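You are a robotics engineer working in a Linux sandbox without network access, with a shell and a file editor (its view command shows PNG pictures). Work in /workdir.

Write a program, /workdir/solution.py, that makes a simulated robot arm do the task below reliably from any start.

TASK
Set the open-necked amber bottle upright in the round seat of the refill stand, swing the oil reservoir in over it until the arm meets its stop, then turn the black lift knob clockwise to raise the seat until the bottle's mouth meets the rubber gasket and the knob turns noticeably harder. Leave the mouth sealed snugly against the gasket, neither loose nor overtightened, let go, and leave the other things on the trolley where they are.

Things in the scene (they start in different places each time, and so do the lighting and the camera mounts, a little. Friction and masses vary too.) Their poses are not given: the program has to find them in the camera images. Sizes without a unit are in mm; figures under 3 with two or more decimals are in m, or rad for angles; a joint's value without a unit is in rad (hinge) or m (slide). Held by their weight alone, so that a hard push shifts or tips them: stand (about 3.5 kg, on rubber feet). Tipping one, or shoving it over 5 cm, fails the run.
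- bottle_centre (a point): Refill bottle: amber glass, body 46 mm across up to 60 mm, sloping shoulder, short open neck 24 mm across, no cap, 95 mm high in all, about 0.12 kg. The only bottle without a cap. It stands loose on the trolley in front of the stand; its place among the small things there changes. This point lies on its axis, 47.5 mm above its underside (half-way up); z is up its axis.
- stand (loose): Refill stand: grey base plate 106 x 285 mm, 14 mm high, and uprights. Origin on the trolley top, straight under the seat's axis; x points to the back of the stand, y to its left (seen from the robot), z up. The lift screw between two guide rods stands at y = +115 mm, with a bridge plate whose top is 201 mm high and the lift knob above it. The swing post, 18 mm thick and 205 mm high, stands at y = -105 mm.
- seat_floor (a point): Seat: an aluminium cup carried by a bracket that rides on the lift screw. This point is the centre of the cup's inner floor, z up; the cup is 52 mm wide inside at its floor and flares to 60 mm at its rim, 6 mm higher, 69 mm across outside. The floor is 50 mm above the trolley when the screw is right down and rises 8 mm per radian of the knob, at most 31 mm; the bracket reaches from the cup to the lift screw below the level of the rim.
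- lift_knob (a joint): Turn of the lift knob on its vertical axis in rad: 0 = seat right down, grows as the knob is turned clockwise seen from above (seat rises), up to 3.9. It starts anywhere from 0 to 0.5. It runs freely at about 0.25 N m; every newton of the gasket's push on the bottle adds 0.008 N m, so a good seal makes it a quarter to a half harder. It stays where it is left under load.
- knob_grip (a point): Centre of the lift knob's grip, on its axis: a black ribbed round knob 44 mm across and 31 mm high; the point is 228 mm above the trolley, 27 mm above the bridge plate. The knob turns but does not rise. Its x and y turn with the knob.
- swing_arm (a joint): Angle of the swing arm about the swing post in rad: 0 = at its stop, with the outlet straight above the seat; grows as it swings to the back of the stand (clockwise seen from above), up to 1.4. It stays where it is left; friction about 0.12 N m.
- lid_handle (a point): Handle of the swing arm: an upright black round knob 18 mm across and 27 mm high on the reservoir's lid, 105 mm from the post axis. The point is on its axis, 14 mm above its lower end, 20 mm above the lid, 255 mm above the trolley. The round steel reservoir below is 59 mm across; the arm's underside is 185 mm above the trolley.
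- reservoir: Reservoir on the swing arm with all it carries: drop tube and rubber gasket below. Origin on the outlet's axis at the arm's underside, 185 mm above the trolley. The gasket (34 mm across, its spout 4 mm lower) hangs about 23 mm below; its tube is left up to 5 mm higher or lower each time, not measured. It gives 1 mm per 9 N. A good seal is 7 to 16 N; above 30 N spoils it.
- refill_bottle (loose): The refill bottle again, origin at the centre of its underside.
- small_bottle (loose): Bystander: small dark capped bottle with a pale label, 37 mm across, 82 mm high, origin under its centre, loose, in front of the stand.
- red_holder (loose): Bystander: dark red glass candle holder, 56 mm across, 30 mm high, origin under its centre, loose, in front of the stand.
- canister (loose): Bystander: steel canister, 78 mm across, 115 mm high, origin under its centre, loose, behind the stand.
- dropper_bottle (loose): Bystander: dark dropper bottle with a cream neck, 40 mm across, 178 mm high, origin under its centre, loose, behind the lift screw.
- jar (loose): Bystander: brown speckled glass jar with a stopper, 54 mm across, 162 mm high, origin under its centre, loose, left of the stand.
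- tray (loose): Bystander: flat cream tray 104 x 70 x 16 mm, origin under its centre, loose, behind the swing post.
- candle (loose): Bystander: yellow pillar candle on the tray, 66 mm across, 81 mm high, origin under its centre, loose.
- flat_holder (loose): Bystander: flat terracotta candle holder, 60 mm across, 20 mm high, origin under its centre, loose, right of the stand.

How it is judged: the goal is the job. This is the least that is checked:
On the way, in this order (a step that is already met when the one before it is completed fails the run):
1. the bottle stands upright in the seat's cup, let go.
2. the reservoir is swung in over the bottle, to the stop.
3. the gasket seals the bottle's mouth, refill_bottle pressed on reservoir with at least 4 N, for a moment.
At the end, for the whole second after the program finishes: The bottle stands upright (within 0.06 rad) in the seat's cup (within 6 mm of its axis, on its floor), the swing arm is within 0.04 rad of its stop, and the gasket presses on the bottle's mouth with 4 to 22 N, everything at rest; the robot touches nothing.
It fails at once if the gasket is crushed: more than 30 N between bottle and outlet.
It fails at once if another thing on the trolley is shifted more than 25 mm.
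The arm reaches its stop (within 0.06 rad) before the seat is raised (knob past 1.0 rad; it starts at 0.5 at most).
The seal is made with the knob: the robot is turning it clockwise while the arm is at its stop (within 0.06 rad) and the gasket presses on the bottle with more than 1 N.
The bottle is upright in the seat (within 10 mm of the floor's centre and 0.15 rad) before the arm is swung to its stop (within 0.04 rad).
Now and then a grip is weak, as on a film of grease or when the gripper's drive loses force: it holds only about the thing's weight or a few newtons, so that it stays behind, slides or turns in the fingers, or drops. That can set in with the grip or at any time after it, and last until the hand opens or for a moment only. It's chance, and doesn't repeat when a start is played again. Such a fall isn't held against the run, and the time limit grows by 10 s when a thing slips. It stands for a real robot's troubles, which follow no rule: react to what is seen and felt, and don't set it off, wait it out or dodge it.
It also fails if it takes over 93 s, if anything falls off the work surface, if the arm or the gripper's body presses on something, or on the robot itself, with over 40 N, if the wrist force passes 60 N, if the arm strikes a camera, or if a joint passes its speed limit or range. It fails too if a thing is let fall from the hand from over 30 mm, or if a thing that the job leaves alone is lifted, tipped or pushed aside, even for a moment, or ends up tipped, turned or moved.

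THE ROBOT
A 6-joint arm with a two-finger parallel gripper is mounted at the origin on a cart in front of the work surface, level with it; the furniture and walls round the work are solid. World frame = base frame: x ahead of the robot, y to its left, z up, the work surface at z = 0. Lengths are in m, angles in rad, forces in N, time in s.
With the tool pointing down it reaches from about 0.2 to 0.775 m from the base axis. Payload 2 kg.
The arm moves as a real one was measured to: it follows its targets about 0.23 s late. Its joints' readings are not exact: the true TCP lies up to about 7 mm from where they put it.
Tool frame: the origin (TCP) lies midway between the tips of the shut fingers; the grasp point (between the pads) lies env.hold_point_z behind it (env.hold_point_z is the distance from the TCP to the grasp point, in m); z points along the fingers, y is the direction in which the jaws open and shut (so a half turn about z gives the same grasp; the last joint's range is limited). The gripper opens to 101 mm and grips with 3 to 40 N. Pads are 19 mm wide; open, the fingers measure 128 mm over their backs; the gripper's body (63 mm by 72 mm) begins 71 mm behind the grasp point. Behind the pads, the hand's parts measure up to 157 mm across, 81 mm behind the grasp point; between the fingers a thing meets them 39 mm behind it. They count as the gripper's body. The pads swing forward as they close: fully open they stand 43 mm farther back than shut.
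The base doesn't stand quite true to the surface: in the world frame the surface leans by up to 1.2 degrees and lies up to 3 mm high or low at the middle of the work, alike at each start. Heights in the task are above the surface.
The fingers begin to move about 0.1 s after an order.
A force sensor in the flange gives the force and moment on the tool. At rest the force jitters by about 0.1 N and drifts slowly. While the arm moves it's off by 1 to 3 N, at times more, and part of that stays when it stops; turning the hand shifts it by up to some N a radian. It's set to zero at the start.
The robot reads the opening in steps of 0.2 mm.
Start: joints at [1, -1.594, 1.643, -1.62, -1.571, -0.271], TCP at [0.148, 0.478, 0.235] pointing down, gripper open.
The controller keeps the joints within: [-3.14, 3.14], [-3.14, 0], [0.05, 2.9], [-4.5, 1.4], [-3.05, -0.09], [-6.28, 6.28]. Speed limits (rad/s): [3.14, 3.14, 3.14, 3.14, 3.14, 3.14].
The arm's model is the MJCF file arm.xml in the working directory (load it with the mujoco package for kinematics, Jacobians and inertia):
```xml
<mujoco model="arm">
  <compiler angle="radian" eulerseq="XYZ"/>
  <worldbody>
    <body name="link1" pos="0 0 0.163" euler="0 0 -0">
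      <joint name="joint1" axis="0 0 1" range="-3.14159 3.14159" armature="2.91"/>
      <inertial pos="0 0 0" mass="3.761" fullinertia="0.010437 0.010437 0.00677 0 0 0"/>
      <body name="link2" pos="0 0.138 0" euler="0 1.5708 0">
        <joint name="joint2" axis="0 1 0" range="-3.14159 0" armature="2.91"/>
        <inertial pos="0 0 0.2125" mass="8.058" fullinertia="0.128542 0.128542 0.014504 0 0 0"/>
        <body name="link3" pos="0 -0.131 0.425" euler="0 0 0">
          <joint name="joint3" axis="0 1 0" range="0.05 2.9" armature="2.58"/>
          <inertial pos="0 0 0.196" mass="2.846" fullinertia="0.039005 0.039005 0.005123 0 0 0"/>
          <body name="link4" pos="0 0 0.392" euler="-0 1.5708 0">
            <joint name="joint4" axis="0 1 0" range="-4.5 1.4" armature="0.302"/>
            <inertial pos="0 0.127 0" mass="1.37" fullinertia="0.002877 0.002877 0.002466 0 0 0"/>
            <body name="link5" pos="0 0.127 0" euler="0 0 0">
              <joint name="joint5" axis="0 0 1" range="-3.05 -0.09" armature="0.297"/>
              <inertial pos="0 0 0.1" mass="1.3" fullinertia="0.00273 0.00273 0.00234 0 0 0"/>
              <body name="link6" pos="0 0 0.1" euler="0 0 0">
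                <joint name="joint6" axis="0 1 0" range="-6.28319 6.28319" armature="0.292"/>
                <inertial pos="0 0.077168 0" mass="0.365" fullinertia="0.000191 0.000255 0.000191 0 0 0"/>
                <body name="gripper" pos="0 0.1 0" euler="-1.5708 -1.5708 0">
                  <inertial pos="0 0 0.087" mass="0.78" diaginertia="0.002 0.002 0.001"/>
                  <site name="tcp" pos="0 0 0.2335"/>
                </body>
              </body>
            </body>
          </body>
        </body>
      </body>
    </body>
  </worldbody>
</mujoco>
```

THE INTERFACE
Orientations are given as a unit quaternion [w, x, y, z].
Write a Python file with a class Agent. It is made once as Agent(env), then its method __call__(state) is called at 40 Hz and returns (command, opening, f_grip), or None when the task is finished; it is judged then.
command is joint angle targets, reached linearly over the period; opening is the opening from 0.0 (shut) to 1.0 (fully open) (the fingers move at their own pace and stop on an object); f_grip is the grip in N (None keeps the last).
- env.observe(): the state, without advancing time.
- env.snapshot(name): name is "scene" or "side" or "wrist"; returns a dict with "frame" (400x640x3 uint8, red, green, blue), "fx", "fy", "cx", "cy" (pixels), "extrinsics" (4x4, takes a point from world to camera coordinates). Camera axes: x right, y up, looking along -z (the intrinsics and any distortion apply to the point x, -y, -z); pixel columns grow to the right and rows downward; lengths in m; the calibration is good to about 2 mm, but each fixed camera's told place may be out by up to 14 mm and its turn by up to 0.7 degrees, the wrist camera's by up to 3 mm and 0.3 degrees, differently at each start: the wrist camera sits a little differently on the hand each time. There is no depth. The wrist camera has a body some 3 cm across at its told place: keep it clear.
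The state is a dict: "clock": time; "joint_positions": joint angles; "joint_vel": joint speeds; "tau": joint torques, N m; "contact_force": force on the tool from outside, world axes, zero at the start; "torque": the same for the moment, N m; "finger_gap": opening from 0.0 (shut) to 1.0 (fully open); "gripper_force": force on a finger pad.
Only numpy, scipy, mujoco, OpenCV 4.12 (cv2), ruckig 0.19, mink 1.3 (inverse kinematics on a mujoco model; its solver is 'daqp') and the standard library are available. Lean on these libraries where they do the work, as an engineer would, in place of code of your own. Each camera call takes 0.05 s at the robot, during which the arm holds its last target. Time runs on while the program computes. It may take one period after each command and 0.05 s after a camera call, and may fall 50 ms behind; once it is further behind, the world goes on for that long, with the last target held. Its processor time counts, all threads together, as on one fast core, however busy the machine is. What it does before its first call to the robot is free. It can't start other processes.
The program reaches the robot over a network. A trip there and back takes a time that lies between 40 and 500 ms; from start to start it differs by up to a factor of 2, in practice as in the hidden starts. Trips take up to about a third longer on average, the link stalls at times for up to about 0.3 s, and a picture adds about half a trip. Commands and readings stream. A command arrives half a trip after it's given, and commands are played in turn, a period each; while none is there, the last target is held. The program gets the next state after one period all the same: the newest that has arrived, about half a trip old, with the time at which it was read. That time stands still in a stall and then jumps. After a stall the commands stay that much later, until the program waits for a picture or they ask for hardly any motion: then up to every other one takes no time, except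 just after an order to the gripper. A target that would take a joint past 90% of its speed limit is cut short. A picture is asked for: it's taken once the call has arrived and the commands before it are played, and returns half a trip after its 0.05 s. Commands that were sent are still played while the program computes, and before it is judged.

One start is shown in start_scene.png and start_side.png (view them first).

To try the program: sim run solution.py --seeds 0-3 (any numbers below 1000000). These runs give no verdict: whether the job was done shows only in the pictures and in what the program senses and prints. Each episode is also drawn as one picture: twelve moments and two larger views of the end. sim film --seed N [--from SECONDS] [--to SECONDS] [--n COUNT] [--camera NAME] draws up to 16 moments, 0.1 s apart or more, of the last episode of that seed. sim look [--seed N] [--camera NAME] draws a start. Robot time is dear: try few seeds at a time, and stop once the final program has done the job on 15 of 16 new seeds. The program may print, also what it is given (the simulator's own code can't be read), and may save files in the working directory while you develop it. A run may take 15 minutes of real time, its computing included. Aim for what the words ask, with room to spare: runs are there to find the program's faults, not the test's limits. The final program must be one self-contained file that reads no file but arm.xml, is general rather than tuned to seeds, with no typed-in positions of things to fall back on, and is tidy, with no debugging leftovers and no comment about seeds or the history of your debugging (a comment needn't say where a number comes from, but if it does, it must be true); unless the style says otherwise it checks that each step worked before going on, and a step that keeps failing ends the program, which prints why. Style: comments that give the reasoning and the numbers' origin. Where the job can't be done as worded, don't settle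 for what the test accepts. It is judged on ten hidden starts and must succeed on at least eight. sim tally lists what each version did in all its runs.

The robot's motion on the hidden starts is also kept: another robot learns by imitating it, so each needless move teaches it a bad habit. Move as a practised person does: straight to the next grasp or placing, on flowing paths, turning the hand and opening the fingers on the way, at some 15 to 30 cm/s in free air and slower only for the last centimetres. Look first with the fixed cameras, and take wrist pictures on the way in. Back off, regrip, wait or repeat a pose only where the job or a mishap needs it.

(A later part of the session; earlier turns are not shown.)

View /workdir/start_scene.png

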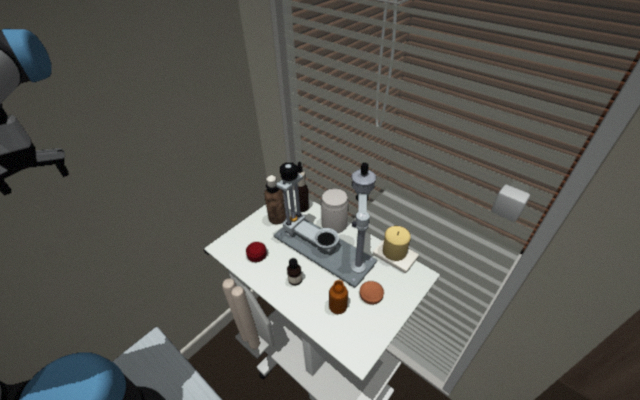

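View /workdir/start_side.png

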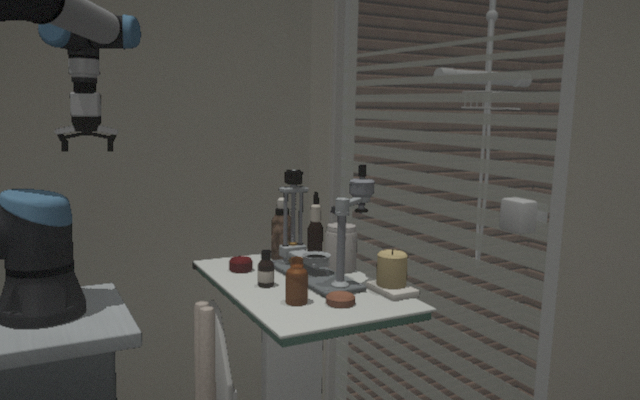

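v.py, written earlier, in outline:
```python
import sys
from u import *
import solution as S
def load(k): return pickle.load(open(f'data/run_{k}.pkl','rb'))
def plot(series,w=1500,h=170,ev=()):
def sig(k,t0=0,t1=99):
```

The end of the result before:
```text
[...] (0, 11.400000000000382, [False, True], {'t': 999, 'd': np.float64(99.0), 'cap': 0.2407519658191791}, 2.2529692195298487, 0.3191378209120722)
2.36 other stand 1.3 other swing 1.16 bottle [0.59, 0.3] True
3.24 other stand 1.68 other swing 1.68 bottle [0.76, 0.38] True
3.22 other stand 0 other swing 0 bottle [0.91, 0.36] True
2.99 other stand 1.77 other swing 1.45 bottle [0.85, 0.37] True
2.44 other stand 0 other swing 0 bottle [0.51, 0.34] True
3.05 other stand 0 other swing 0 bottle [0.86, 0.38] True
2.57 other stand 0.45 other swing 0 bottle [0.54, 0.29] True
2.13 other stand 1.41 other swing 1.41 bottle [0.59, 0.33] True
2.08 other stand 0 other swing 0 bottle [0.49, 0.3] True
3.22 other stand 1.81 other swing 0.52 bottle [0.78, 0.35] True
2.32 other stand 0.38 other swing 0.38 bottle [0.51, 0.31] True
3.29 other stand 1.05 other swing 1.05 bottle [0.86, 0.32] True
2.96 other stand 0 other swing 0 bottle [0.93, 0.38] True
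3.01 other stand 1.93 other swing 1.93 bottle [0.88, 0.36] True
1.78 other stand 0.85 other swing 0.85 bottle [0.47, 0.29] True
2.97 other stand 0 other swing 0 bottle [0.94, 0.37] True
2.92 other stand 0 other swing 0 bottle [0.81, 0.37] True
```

```bash
cd /workdir; cat > inj.py <<'E'


_Rec = Agent
class Agent(_Rec):
    def __init__(s, env):
        s.done=set(); s.n=0; s.weak=False
        super().__init__(env)
    def seat_bottle(s):
        if 'C' in MODE and 'C' not in s.done:
            s.done.add('C'); o=s.over_stand
            s.over_stand=lambda p,y:o(np.array(p,float)+([-.009,.003,0] if p[0]==0 else 0),y)
            r=yield from super().seat_bottle(); del s.over_stand; return r
        return (yield from super().seat_bottle())
    def __call__(s, st):
        r=super().__call__(st)
        if r is None: return r
        q,op,f=r; z=s.local(s.pose)[2]; held=s.jaws==0
        def once(k,c):
            if k in MODE and k not in s.done and c: s.done.add(k); print('INJECT',k,round(st['clock'],2)); return True
        if once('A',held and s.grip==12 and z>.081): s.n=12
        if once('E',held and s.grip==12 and z>.165 and abs(s.local(s.pose)[1])<.11): s.n=5
        if once('D',held and s.grip==6 and s.hand_swing()<.7): s.n=14
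        if once('B',held and s.grip==35 and s.yaw<.2): s.weak=True
        if not held: s.weak=False
        if s.n: s.n-=1; op=max(op,.45)
        return q,op,(3. if s.weak else f)
E
for m in ADB C E; do (cat solution.py tail.py; echo "MODE='$m'"; cat inj.py) > dev_$m.py; done; sim run dev_ADB.py --seeds 15; sim run dev_C.py --seeds 2; sim run dev_E.py --seeds 4
```

```text
seed 15: ran (32.15 s)
  peaks (forces smoothed over 0.04 s; joint_speed as a share of its limit): {'wrist_N': 10.36, 'joint_speed': 0.54}
  printed:
    key 64063
    INJECT A 4.84
    The bottle is not in the seat; looking for it.
    The bottle stands in the seat, 1.7 mm off its axis.
    INJECT D 16.85
    The swing arm's stop was not felt; taking the handle again.
    The swing arm meets its stop, -0.008 rad from where it was expected.
    INJECT B 25.9
    The knob slips in the fingers; gripping again.
    Sealed with about 11 N after 1.91 rad; the knob ran free at 0.286 N m.
seed 15 drawn, picture: /workdir/pics/film_39_15.png
1 run
seed 2: ran (22.54 s)
  peaks (forces smoothed over 0.04 s; joint_speed as a share of its limit): {'wrist_N': 21.41, 'joint_speed': 0.52}
  printed:
    key 71841
    The bottle stands in the seat, 2.0 mm off its axis.
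    The swing arm meets its stop, -0.004 rad from where it was expected.
    Sealed with about 10 N after 1.94 rad; the knob ran free at 0.286 N m.
seed 2 drawn, picture: /workdir/pics/film_40_2.png
1 run
seed 4: ran (12.22 s)
  peaks (forces smoothed over 0.04 s; joint_speed as a share of its limit): {'wrist_N': 2.89, 'joint_speed': 0.23}
  printed:
    key 75876
    INJECT E 6.22
    The bottle is not in the seat; looking for it.
    Stopped: the bottle is not standing anywhere in sight; it may have fallen over
seed 4 drawn, picture: /workdir/pics/film_41_4.png
1 run
```

```bash
cd /workdir; python v.py 64063; python - <<'E'
from v import *
d=load(75876);ims=[s['frame'][:,:,::-1] for s in d['shots'][-6:]]
cv2.imwrite('pics/c.png',np.vstack([np.hstack(ims[:3]),np.hstack(ims[3:])]))
E
sim film --seed 4 --from 6.1 --to 7.6 --n 12 --camera side
```

View /workdir/pics/c.png

View /workdir/pics/a.png

```text
picture: /workdir/pics/part_0_4.png
Traceback (most recent call last):
  File "/workdir/v.py", line 34, in <module>
    cv2.imwrite('pics/a.png',sig(sys.argv[1],*map(float,sys.argv[2:])));cv2.imwrite('pics/b.png',pics(sys.argv[1]))
                                                                                                 ~~~~^^^^^^^^^^^^^
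  File "/workdir/v.py", line 25, in pics
    sc=S.Scene(np.zeros(3),0,0,np.zeros(3),mount);sc.x[:len(d["x"])]=d["x"];p=S.Picture(s);T=np.linalg.inv(mount@p.told);p.view=sc.correction()@p.told
                                                                                                                                ~~~~~~~~~~~~~^^
TypeError: Scene.correction() missing 1 required positional argument: 'x'
```

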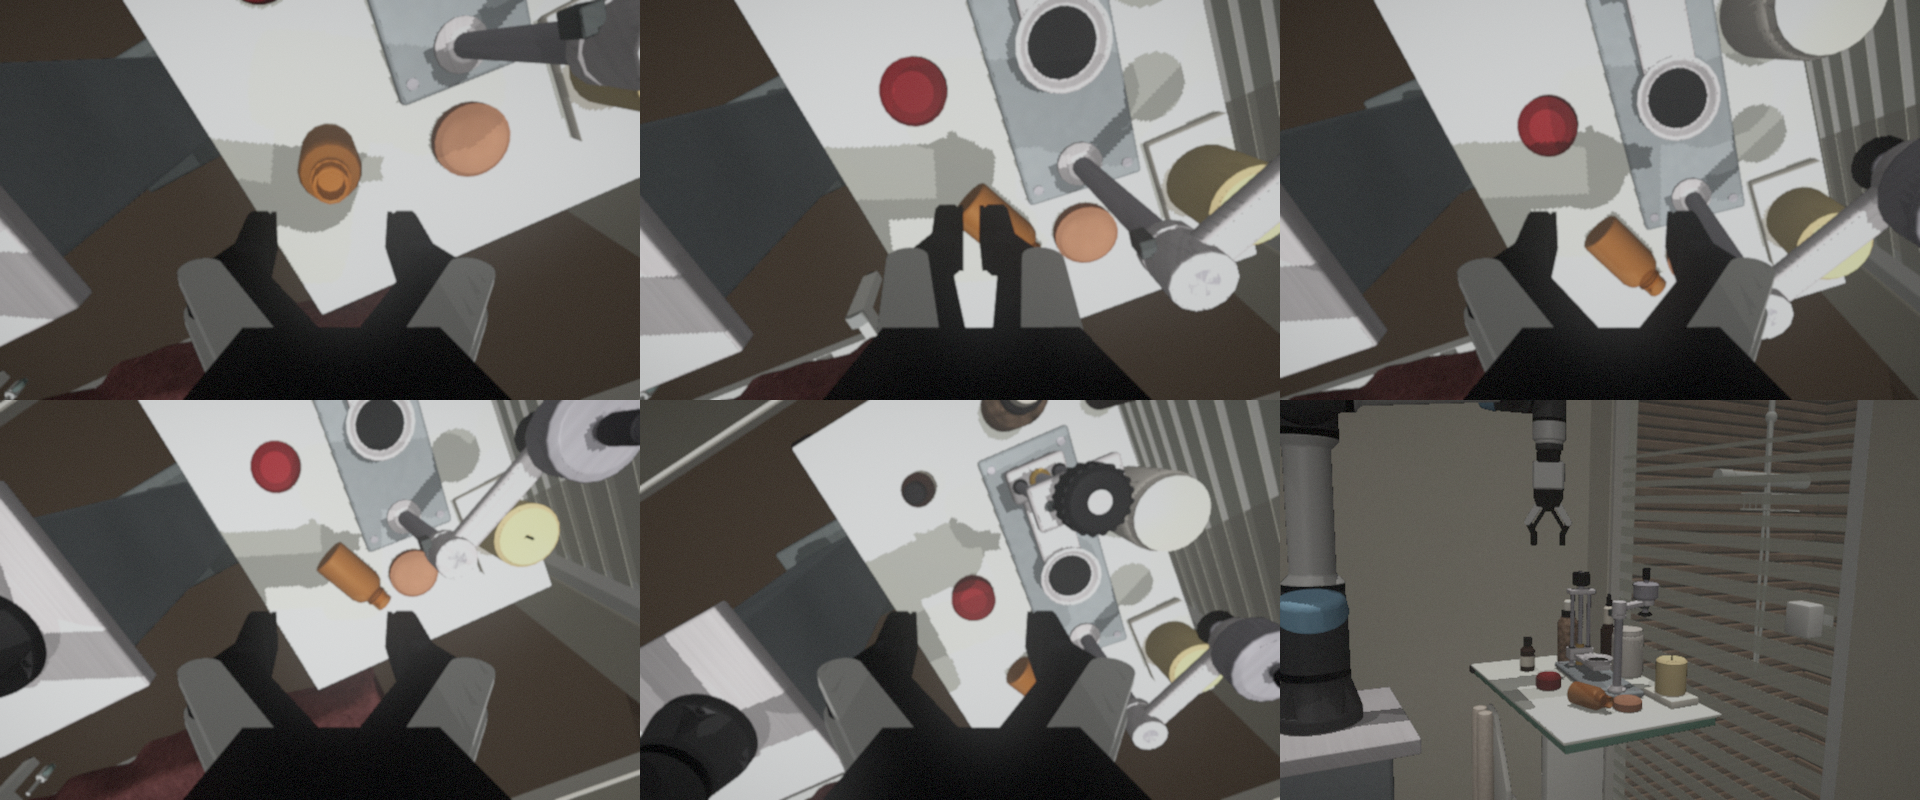

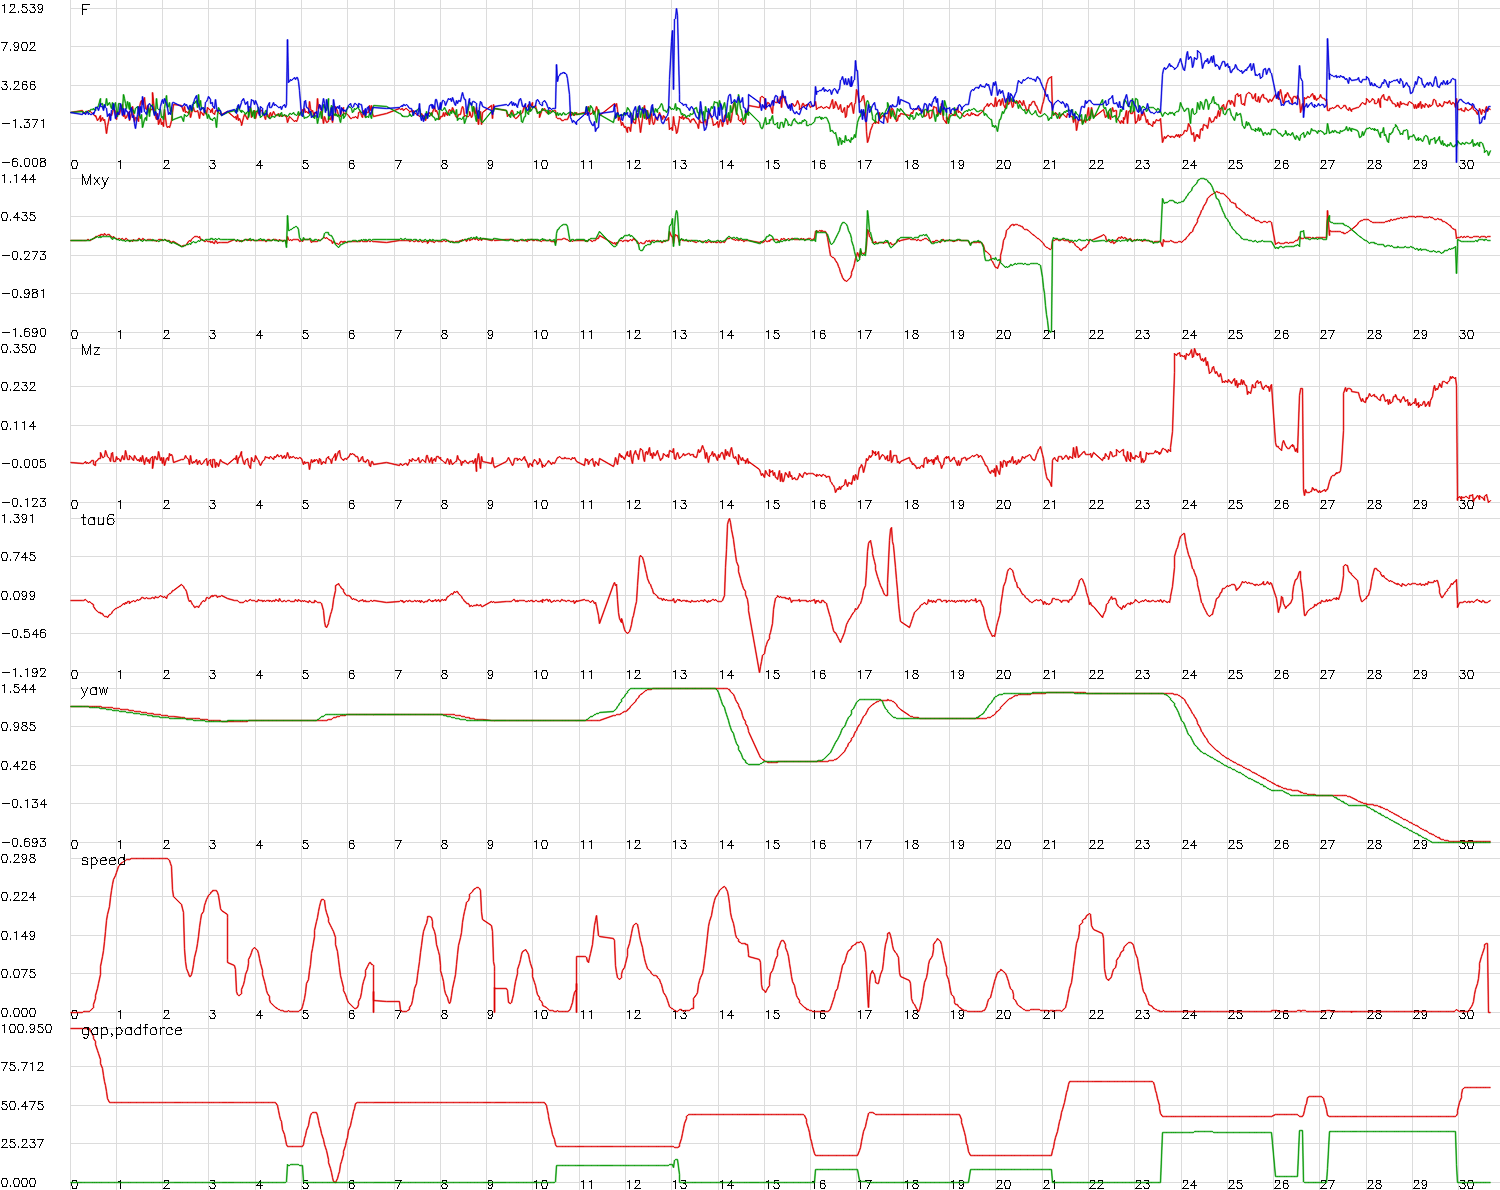

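```bash
cd /workdir; sed -i 's/sc.correction()/sc.correction(sc.x)/' v.py t4.py; sim run solution.py --seeds 100-105 | grep -v "printed:"
```

```text
seed 100: ran (23.92 s)
  peaks (forces smoothed over 0.04 s; joint_speed as a share of its limit): {'wrist_N': 13.46, 'joint_speed': 0.54}
    The bottle stands in the seat, 0.8 mm off its axis.
    The swing arm meets its stop, -0.004 rad from where it was expected.
    Sealed with about 11 N after 2.53 rad; the knob ran free at 0.287 N m.
seed 101: ran (21.97 s)
  peaks (forces smoothed over 0.04 s; joint_speed as a share of its limit): {'wrist_N': 13.54, 'joint_speed': 0.49}
    The bottle stands in the seat, 0.2 mm off its axis.
    The swing arm meets its stop, -0.005 rad from where it was expected.
    Sealed with about 10 N after 1.87 rad; the knob ran free at 0.284 N m.
seed 102: ran (21.47 s)
  peaks (forces smoothed over 0.04 s; joint_speed as a share of its limit): {'wrist_N': 13.79, 'joint_speed': 0.55}
    The bottle stands in the seat, 0.6 mm off its axis.
    The swing arm meets its stop, -0.005 rad from where it was expected.
    Sealed with about 12 N after 1.91 rad; the knob ran free at 0.283 N m.
seed 103: ran (22.2 s)
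  peaks (forces smoothed over 0.04 s; joint_speed as a share of its limit): {'wrist_N': 10.95, 'joint_speed': 0.55}
    The bottle stands in the seat, 0.4 mm off its axis.
    The swing arm meets its stop, -0.004 rad from where it was expected.
    Sealed with about 10 N after 1.74 rad; the knob ran free at 0.291 N m.
seed 104: ran (24.34 s)
  peaks (forces smoothed over 0.04 s; joint_speed as a share of its limit): {'wrist_N': 11.58, 'joint_speed': 0.54}
    The bottle stands in the seat, 0.7 mm off its axis.
    The swing arm meets its stop, -0.007 rad from where it was expected.
    Sealed with about 11 N after 2.55 rad; the knob ran free at 0.287 N m.
seed 105: ran (25.28 s)
  peaks (forces smoothed over 0.04 s; joint_speed as a share of its limit): {'wrist_N': 13.5, 'joint_speed': 0.54}
    The bottle stands in the seat, 0.6 mm off its axis.
    The swing arm meets its stop, -0.006 rad from where it was expected.
    Sealed with about 10 N after 2.62 rad; the knob ran free at 0.292 N m.
seed 100 drawn, picture: /workdir/pics/film_47_100.png
seed 101 drawn, picture: /workdir/pics/film_47_101.png
seed 102 drawn, picture: /workdir/pics/film_47_102.png
seed 103 drawn, picture: /workdir/pics/film_47_103.png
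seed 104 drawn, picture: /workdir/pics/film_47_104.png
seed 105 drawn, picture: /workdir/pics/film_47_105.png
6 run
```

View /workdir/pics/film_47_105.png

```bash
cd /workdir; sim run solution.py --seeds 106-110 | grep -v "printed:"
```

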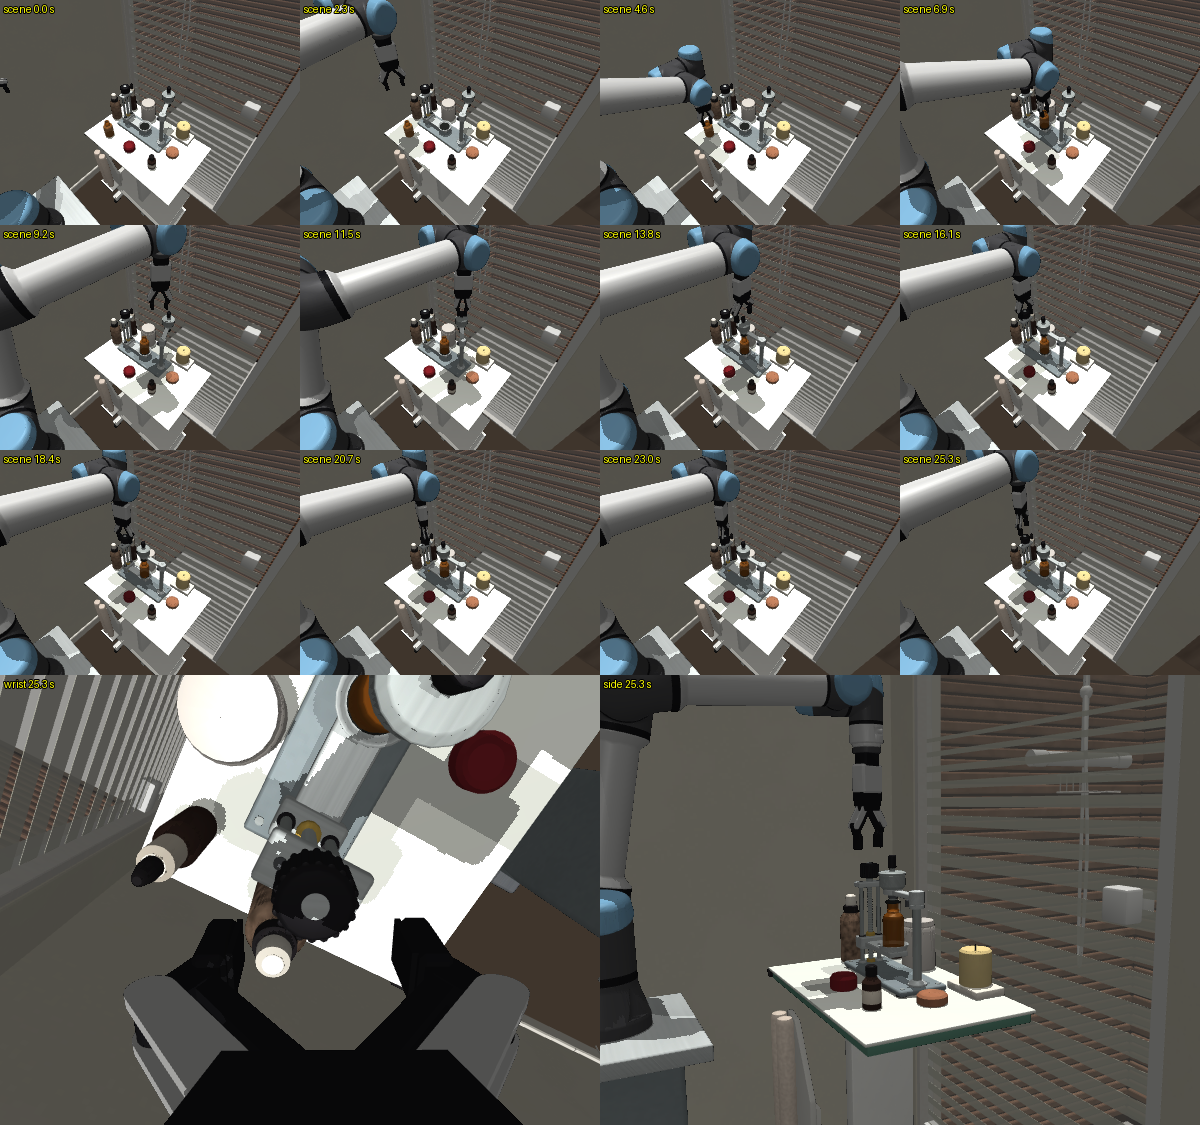

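```text
seed 106: ran (20.84 s)
  peaks (forces smoothed over 0.04 s; joint_speed as a share of its limit): {'wrist_N': 9.78, 'joint_speed': 0.55}
    The bottle stands in the seat, 0.7 mm off its axis.
    The swing arm meets its stop, -0.001 rad from where it was expected.
    Sealed with about 9 N after 1.47 rad; the knob ran free at 0.288 N m.
seed 107: ran (22.84 s)
  peaks (forces smoothed over 0.04 s; joint_speed as a share of its limit): {'wrist_N': 10.46, 'joint_speed': 0.55}
    The bottle stands in the seat, 0.2 mm off its axis.
    The swing arm meets its stop, -0.003 rad from where it was expected.
    Sealed with about 11 N after 2.13 rad; the knob ran free at 0.288 N m.
seed 108: ran (23.19 s)
  peaks (forces smoothed over 0.04 s; joint_speed as a share of its limit): {'wrist_N': 11.95, 'joint_speed': 0.51}
    The bottle stands in the seat, 0.6 mm off its axis.
    The swing arm meets its stop, -0.005 rad from where it was expected.
    Sealed with about 10 N after 2.14 rad; the knob ran free at 0.286 N m.
seed 109: ran (24.02 s)
  peaks (forces smoothed over 0.04 s; joint_speed as a share of its limit): {'wrist_N': 10.35, 'joint_speed': 0.54}
    The bottle stands in the seat, 1.2 mm off its axis.
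    The swing arm meets its stop, -0.006 rad from where it was expected.
    Sealed with about 10 N after 2.27 rad; the knob ran free at 0.285 N m.
seed 110: ran (20.14 s)
  peaks (forces smoothed over 0.04 s; joint_speed as a share of its limit): {'wrist_N': 10.78, 'joint_speed': 0.55}
    The bottle stands in the seat, 0.5 mm off its axis.
    The swing arm meets its stop, -0.003 rad from where it was expected.
    Sealed with about 9 N after 1.37 rad; the knob ran free at 0.282 N m.
seed 106 drawn, picture: /workdir/pics/film_52_106.png
seed 107 drawn, picture: /workdir/pics/film_52_107.png
seed 108 drawn, picture: /workdir/pics/film_52_108.png
seed 109 drawn, picture: /workdir/pics/film_52_109.png
seed 110 drawn, picture: /workdir/pics/film_52_110.png
5 run
```

```bash
cd /workdir; sim run solution.py --seeds 111-115 | grep -v "printed:"; sim tally
```

```text
seed 111: ran (23.17 s)
  peaks (forces smoothed over 0.04 s; joint_speed as a share of its limit): {'wrist_N': 11.2, 'joint_speed': 0.56}
    The bottle stands in the seat, 0.2 mm off its axis.
    The swing arm meets its stop, -0.006 rad from where it was expected.
    Sealed with about 10 N after 2.29 rad; the knob ran free at 0.284 N m.
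seed 112: ran (22.77 s)
  peaks (forces smoothed over 0.04 s; joint_speed as a share of its limit): {'wrist_N': 13.77, 'joint_speed': 0.53}
    The bottle stands in the seat, 0.5 mm off its axis.
    The swing arm meets its stop, -0.008 rad from where it was expected.
    Sealed with about 9 N after 2.14 rad; the knob ran free at 0.287 N m.
seed 113: ran (23.17 s)
  peaks (forces smoothed over 0.04 s; joint_speed as a share of its limit): {'wrist_N': 12.88, 'joint_speed': 0.55}
    The bottle stands in the seat, 0.1 mm off its axis.
    The swing arm meets its stop, -0.014 rad from where it was expected.
    Sealed with about 12 N after 2.01 rad; the knob ran free at 0.295 N m.
seed 114: ran (22.64 s)
  peaks (forces smoothed over 0.04 s; joint_speed as a share of its limit): {'wrist_N': 12.35, 'joint_speed': 0.55}
    The bottle stands in the seat, 0.7 mm off its axis.
    The swing arm meets its stop, -0.004 rad from where it was expected.
    Sealed with about 12 N after 2.13 rad; the knob ran free at 0.283 N m.
seed 115: ran (21.71 s)
  peaks (forces smoothed over 0.04 s; joint_speed as a share of its limit): {'wrist_N': 12.98, 'joint_speed': 0.55}
    The bottle stands in the seat, 0.5 mm off its axis.
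    The swing arm meets its stop, -0.004 rad from where it was expected.
    Sealed with about 11 N after 1.75 rad; the knob ran free at 0.286 N m.
seed 111 drawn, picture: /workdir/pics/film_57_111.png
seed 112 drawn, picture: /workdir/pics/film_57_112.png
seed 113 drawn, picture: /workdir/pics/film_57_113.png
seed 114 drawn, picture: /workdir/pics/film_57_114.png
seed 115 drawn, picture: /workdir/pics/film_57_115.png
5 run
version 1, cap.py: 2 runs, on seeds 0-1; peak wrist force 0 N, highest fall 0 mm, largest shift of a thing to be left alone 0 mm
version 2, cap.py: 10 runs, on seeds 2-11; peak wrist force 0 N, highest fall 0 mm, largest shift of a thing to be left alone 0 mm
version 3, cap.py: 10 runs, on seeds 2-11; peak wrist force 0 N, highest fall 0 mm, largest shift of a thing to be left alone 0 mm
version 4, ex1.py: 1 runs, on seeds 0; peak wrist force 1 N, highest fall 0 mm, largest shift of a thing to be left alone 0 mm
version 5, dev.py: 1 runs, on seeds 0; peak wrist force 12 N, highest fall 0 mm, largest shift of a thing to be left alone 0 mm
version 6, dev.py: 4 runs, on seeds 1-4; peak wrist force 19 N, highest fall 0 mm, largest shift of a thing to be left alone 0 mm
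version 7, dev.py: 4 runs, on seeds 3,5,7,9; peak wrist force 12 N, highest fall 0 mm, largest shift of a thing to be left alone 0 mm
version 8, dev.py: 6 runs, on seeds 5,12-16; peak wrist force 17 N, highest fall 0 mm, largest shift of a thing to be left alone 0 mm
version 9, dev_ADB.py: 1 runs, on seeds 15; peak wrist force 10 N, highest fall 0 mm, largest shift of a thing to be left alone 0 mm
version 10, dev_C.py: 1 runs, on seeds 2; peak wrist force 21 N, highest fall 0 mm, largest shift of a thing to be left alone 0 mm
version 11, dev_E.py: 1 runs, on seeds 4; peak wrist force 3 N, highest fall 50 mm, largest shift of a thing to be left alone 0 mm
version 12, solution.py as it stands: 16 runs, on seeds 100-115; peak wrist force 14 N, highest fall 0 mm, largest shift of a thing to be left alone 0 mm
```

```bash
cd /workdir; python - <<'E'
import cv2,glob,numpy as np
I=[cv2.resize(cv2.imread(glob.glob(f'pics/film_*_{s}.png')[0])[820:1060,760:1060],None,fx=1.6,fy=1.6,interpolation=cv2.INTER_CUBIC) for s in range(100,116)]
cv2.imwrite('pics/a.png',np.vstack([np.hstack(I[i:i+4]) for i in range(0,16,4)]))
E
mkdir -p scratch; mv cap.py ex1.py per.py ctl.py tail.py inj.py dev*.py t?.py u.py v.py geo.py knobsim.py data scratch/; ls; grep -n -i "seed\|debug\|pickle\|open(" solution.py
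```

View /workdir/pics/a.png

```text
arm.xml
pics
scratch
solution.py
start_scene.png
start_side.png
```

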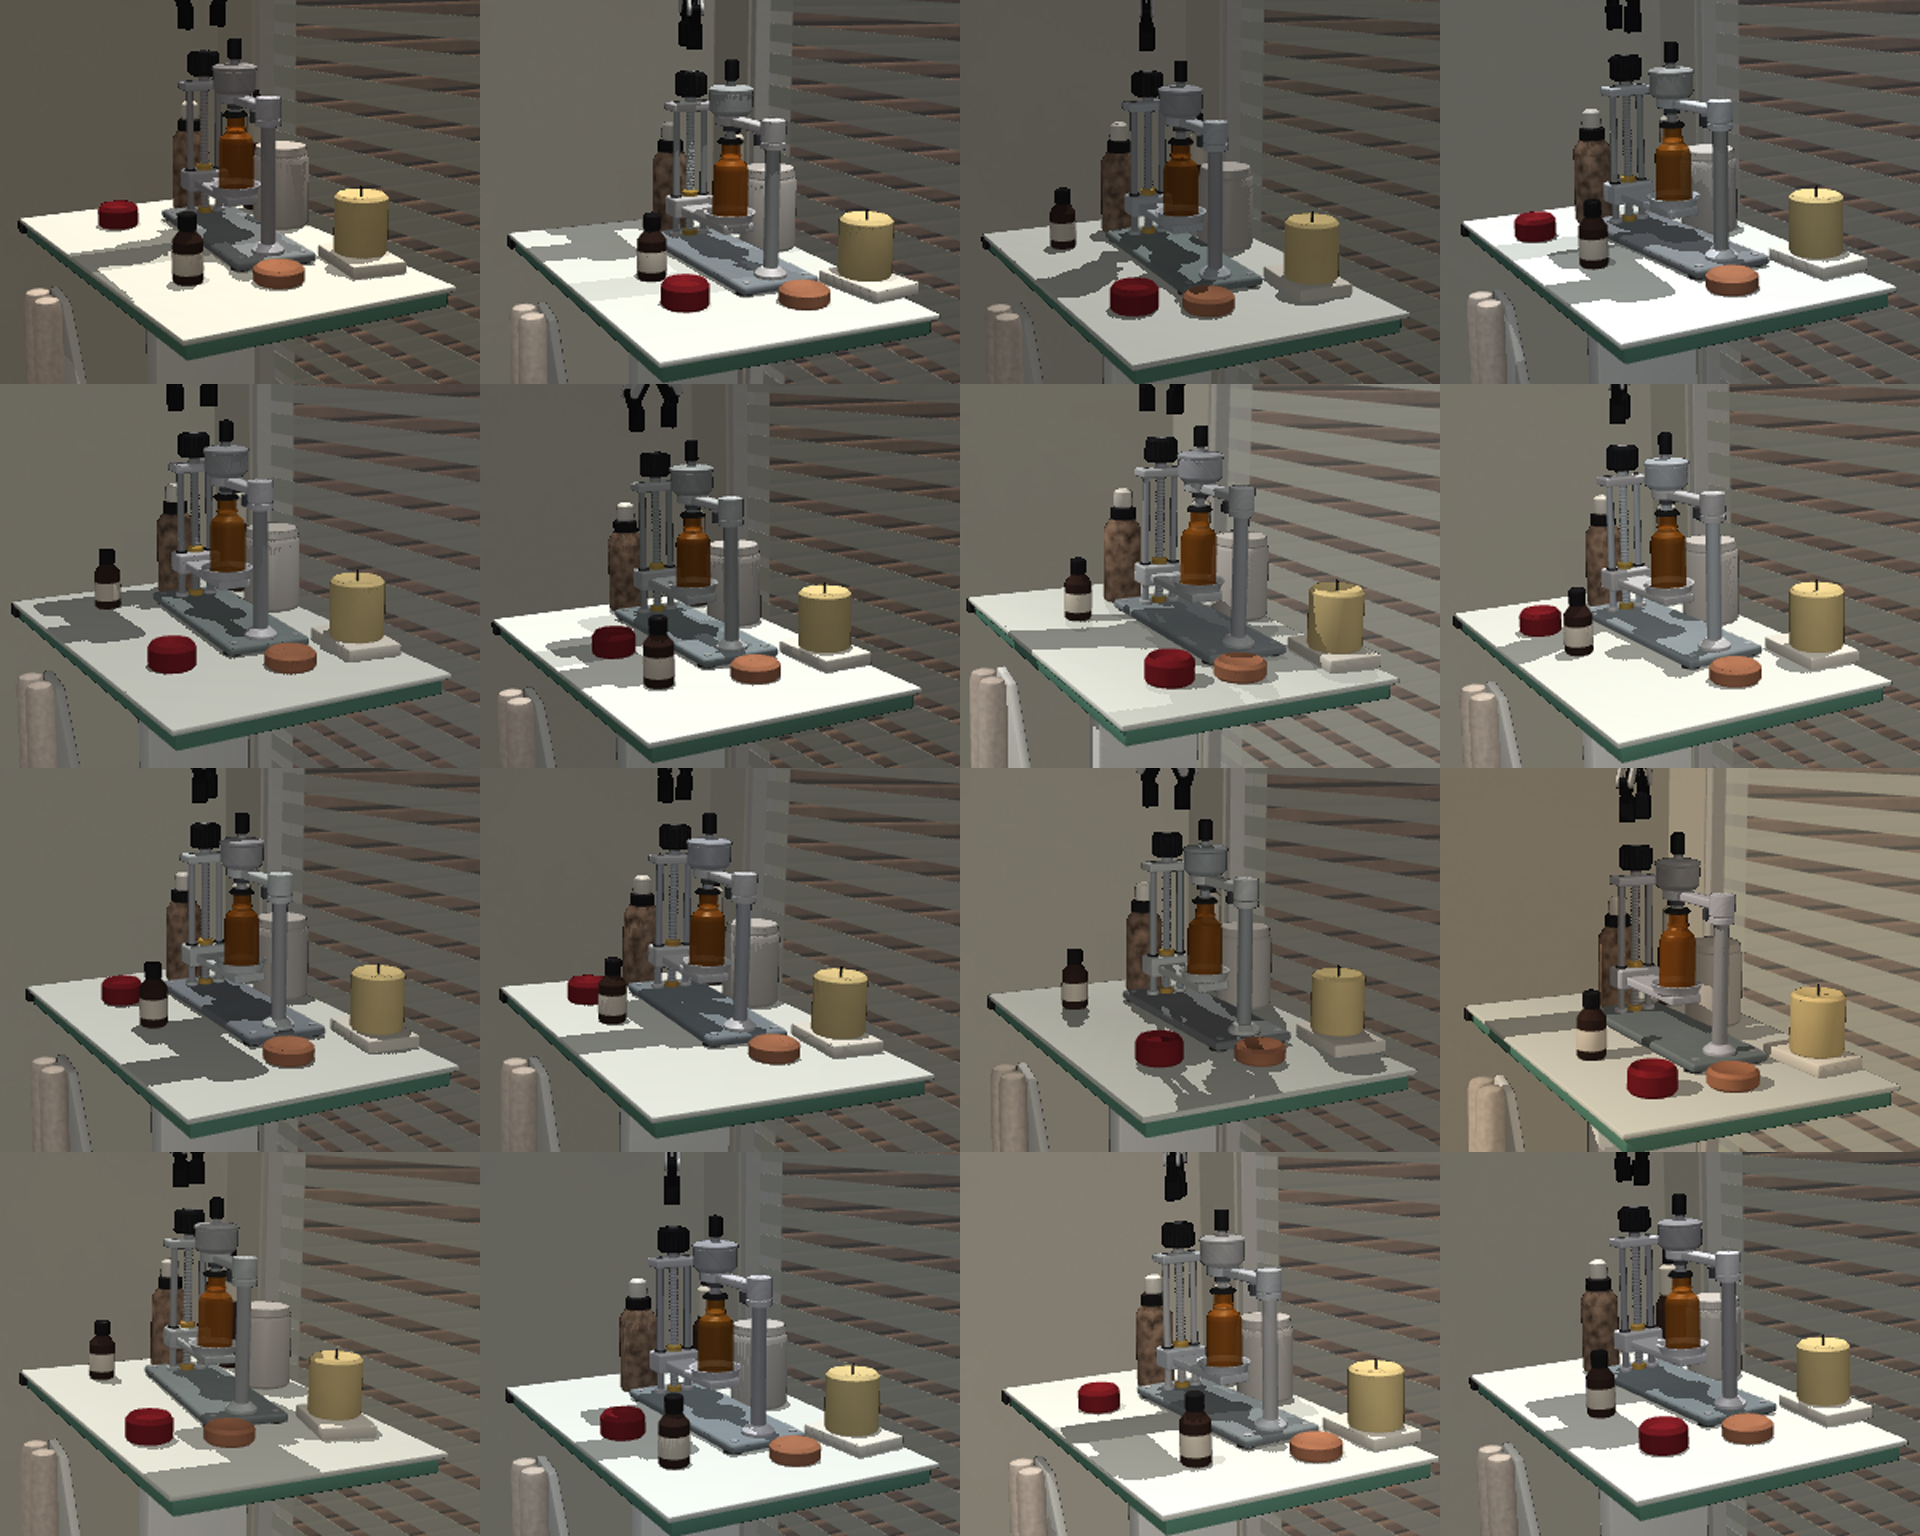

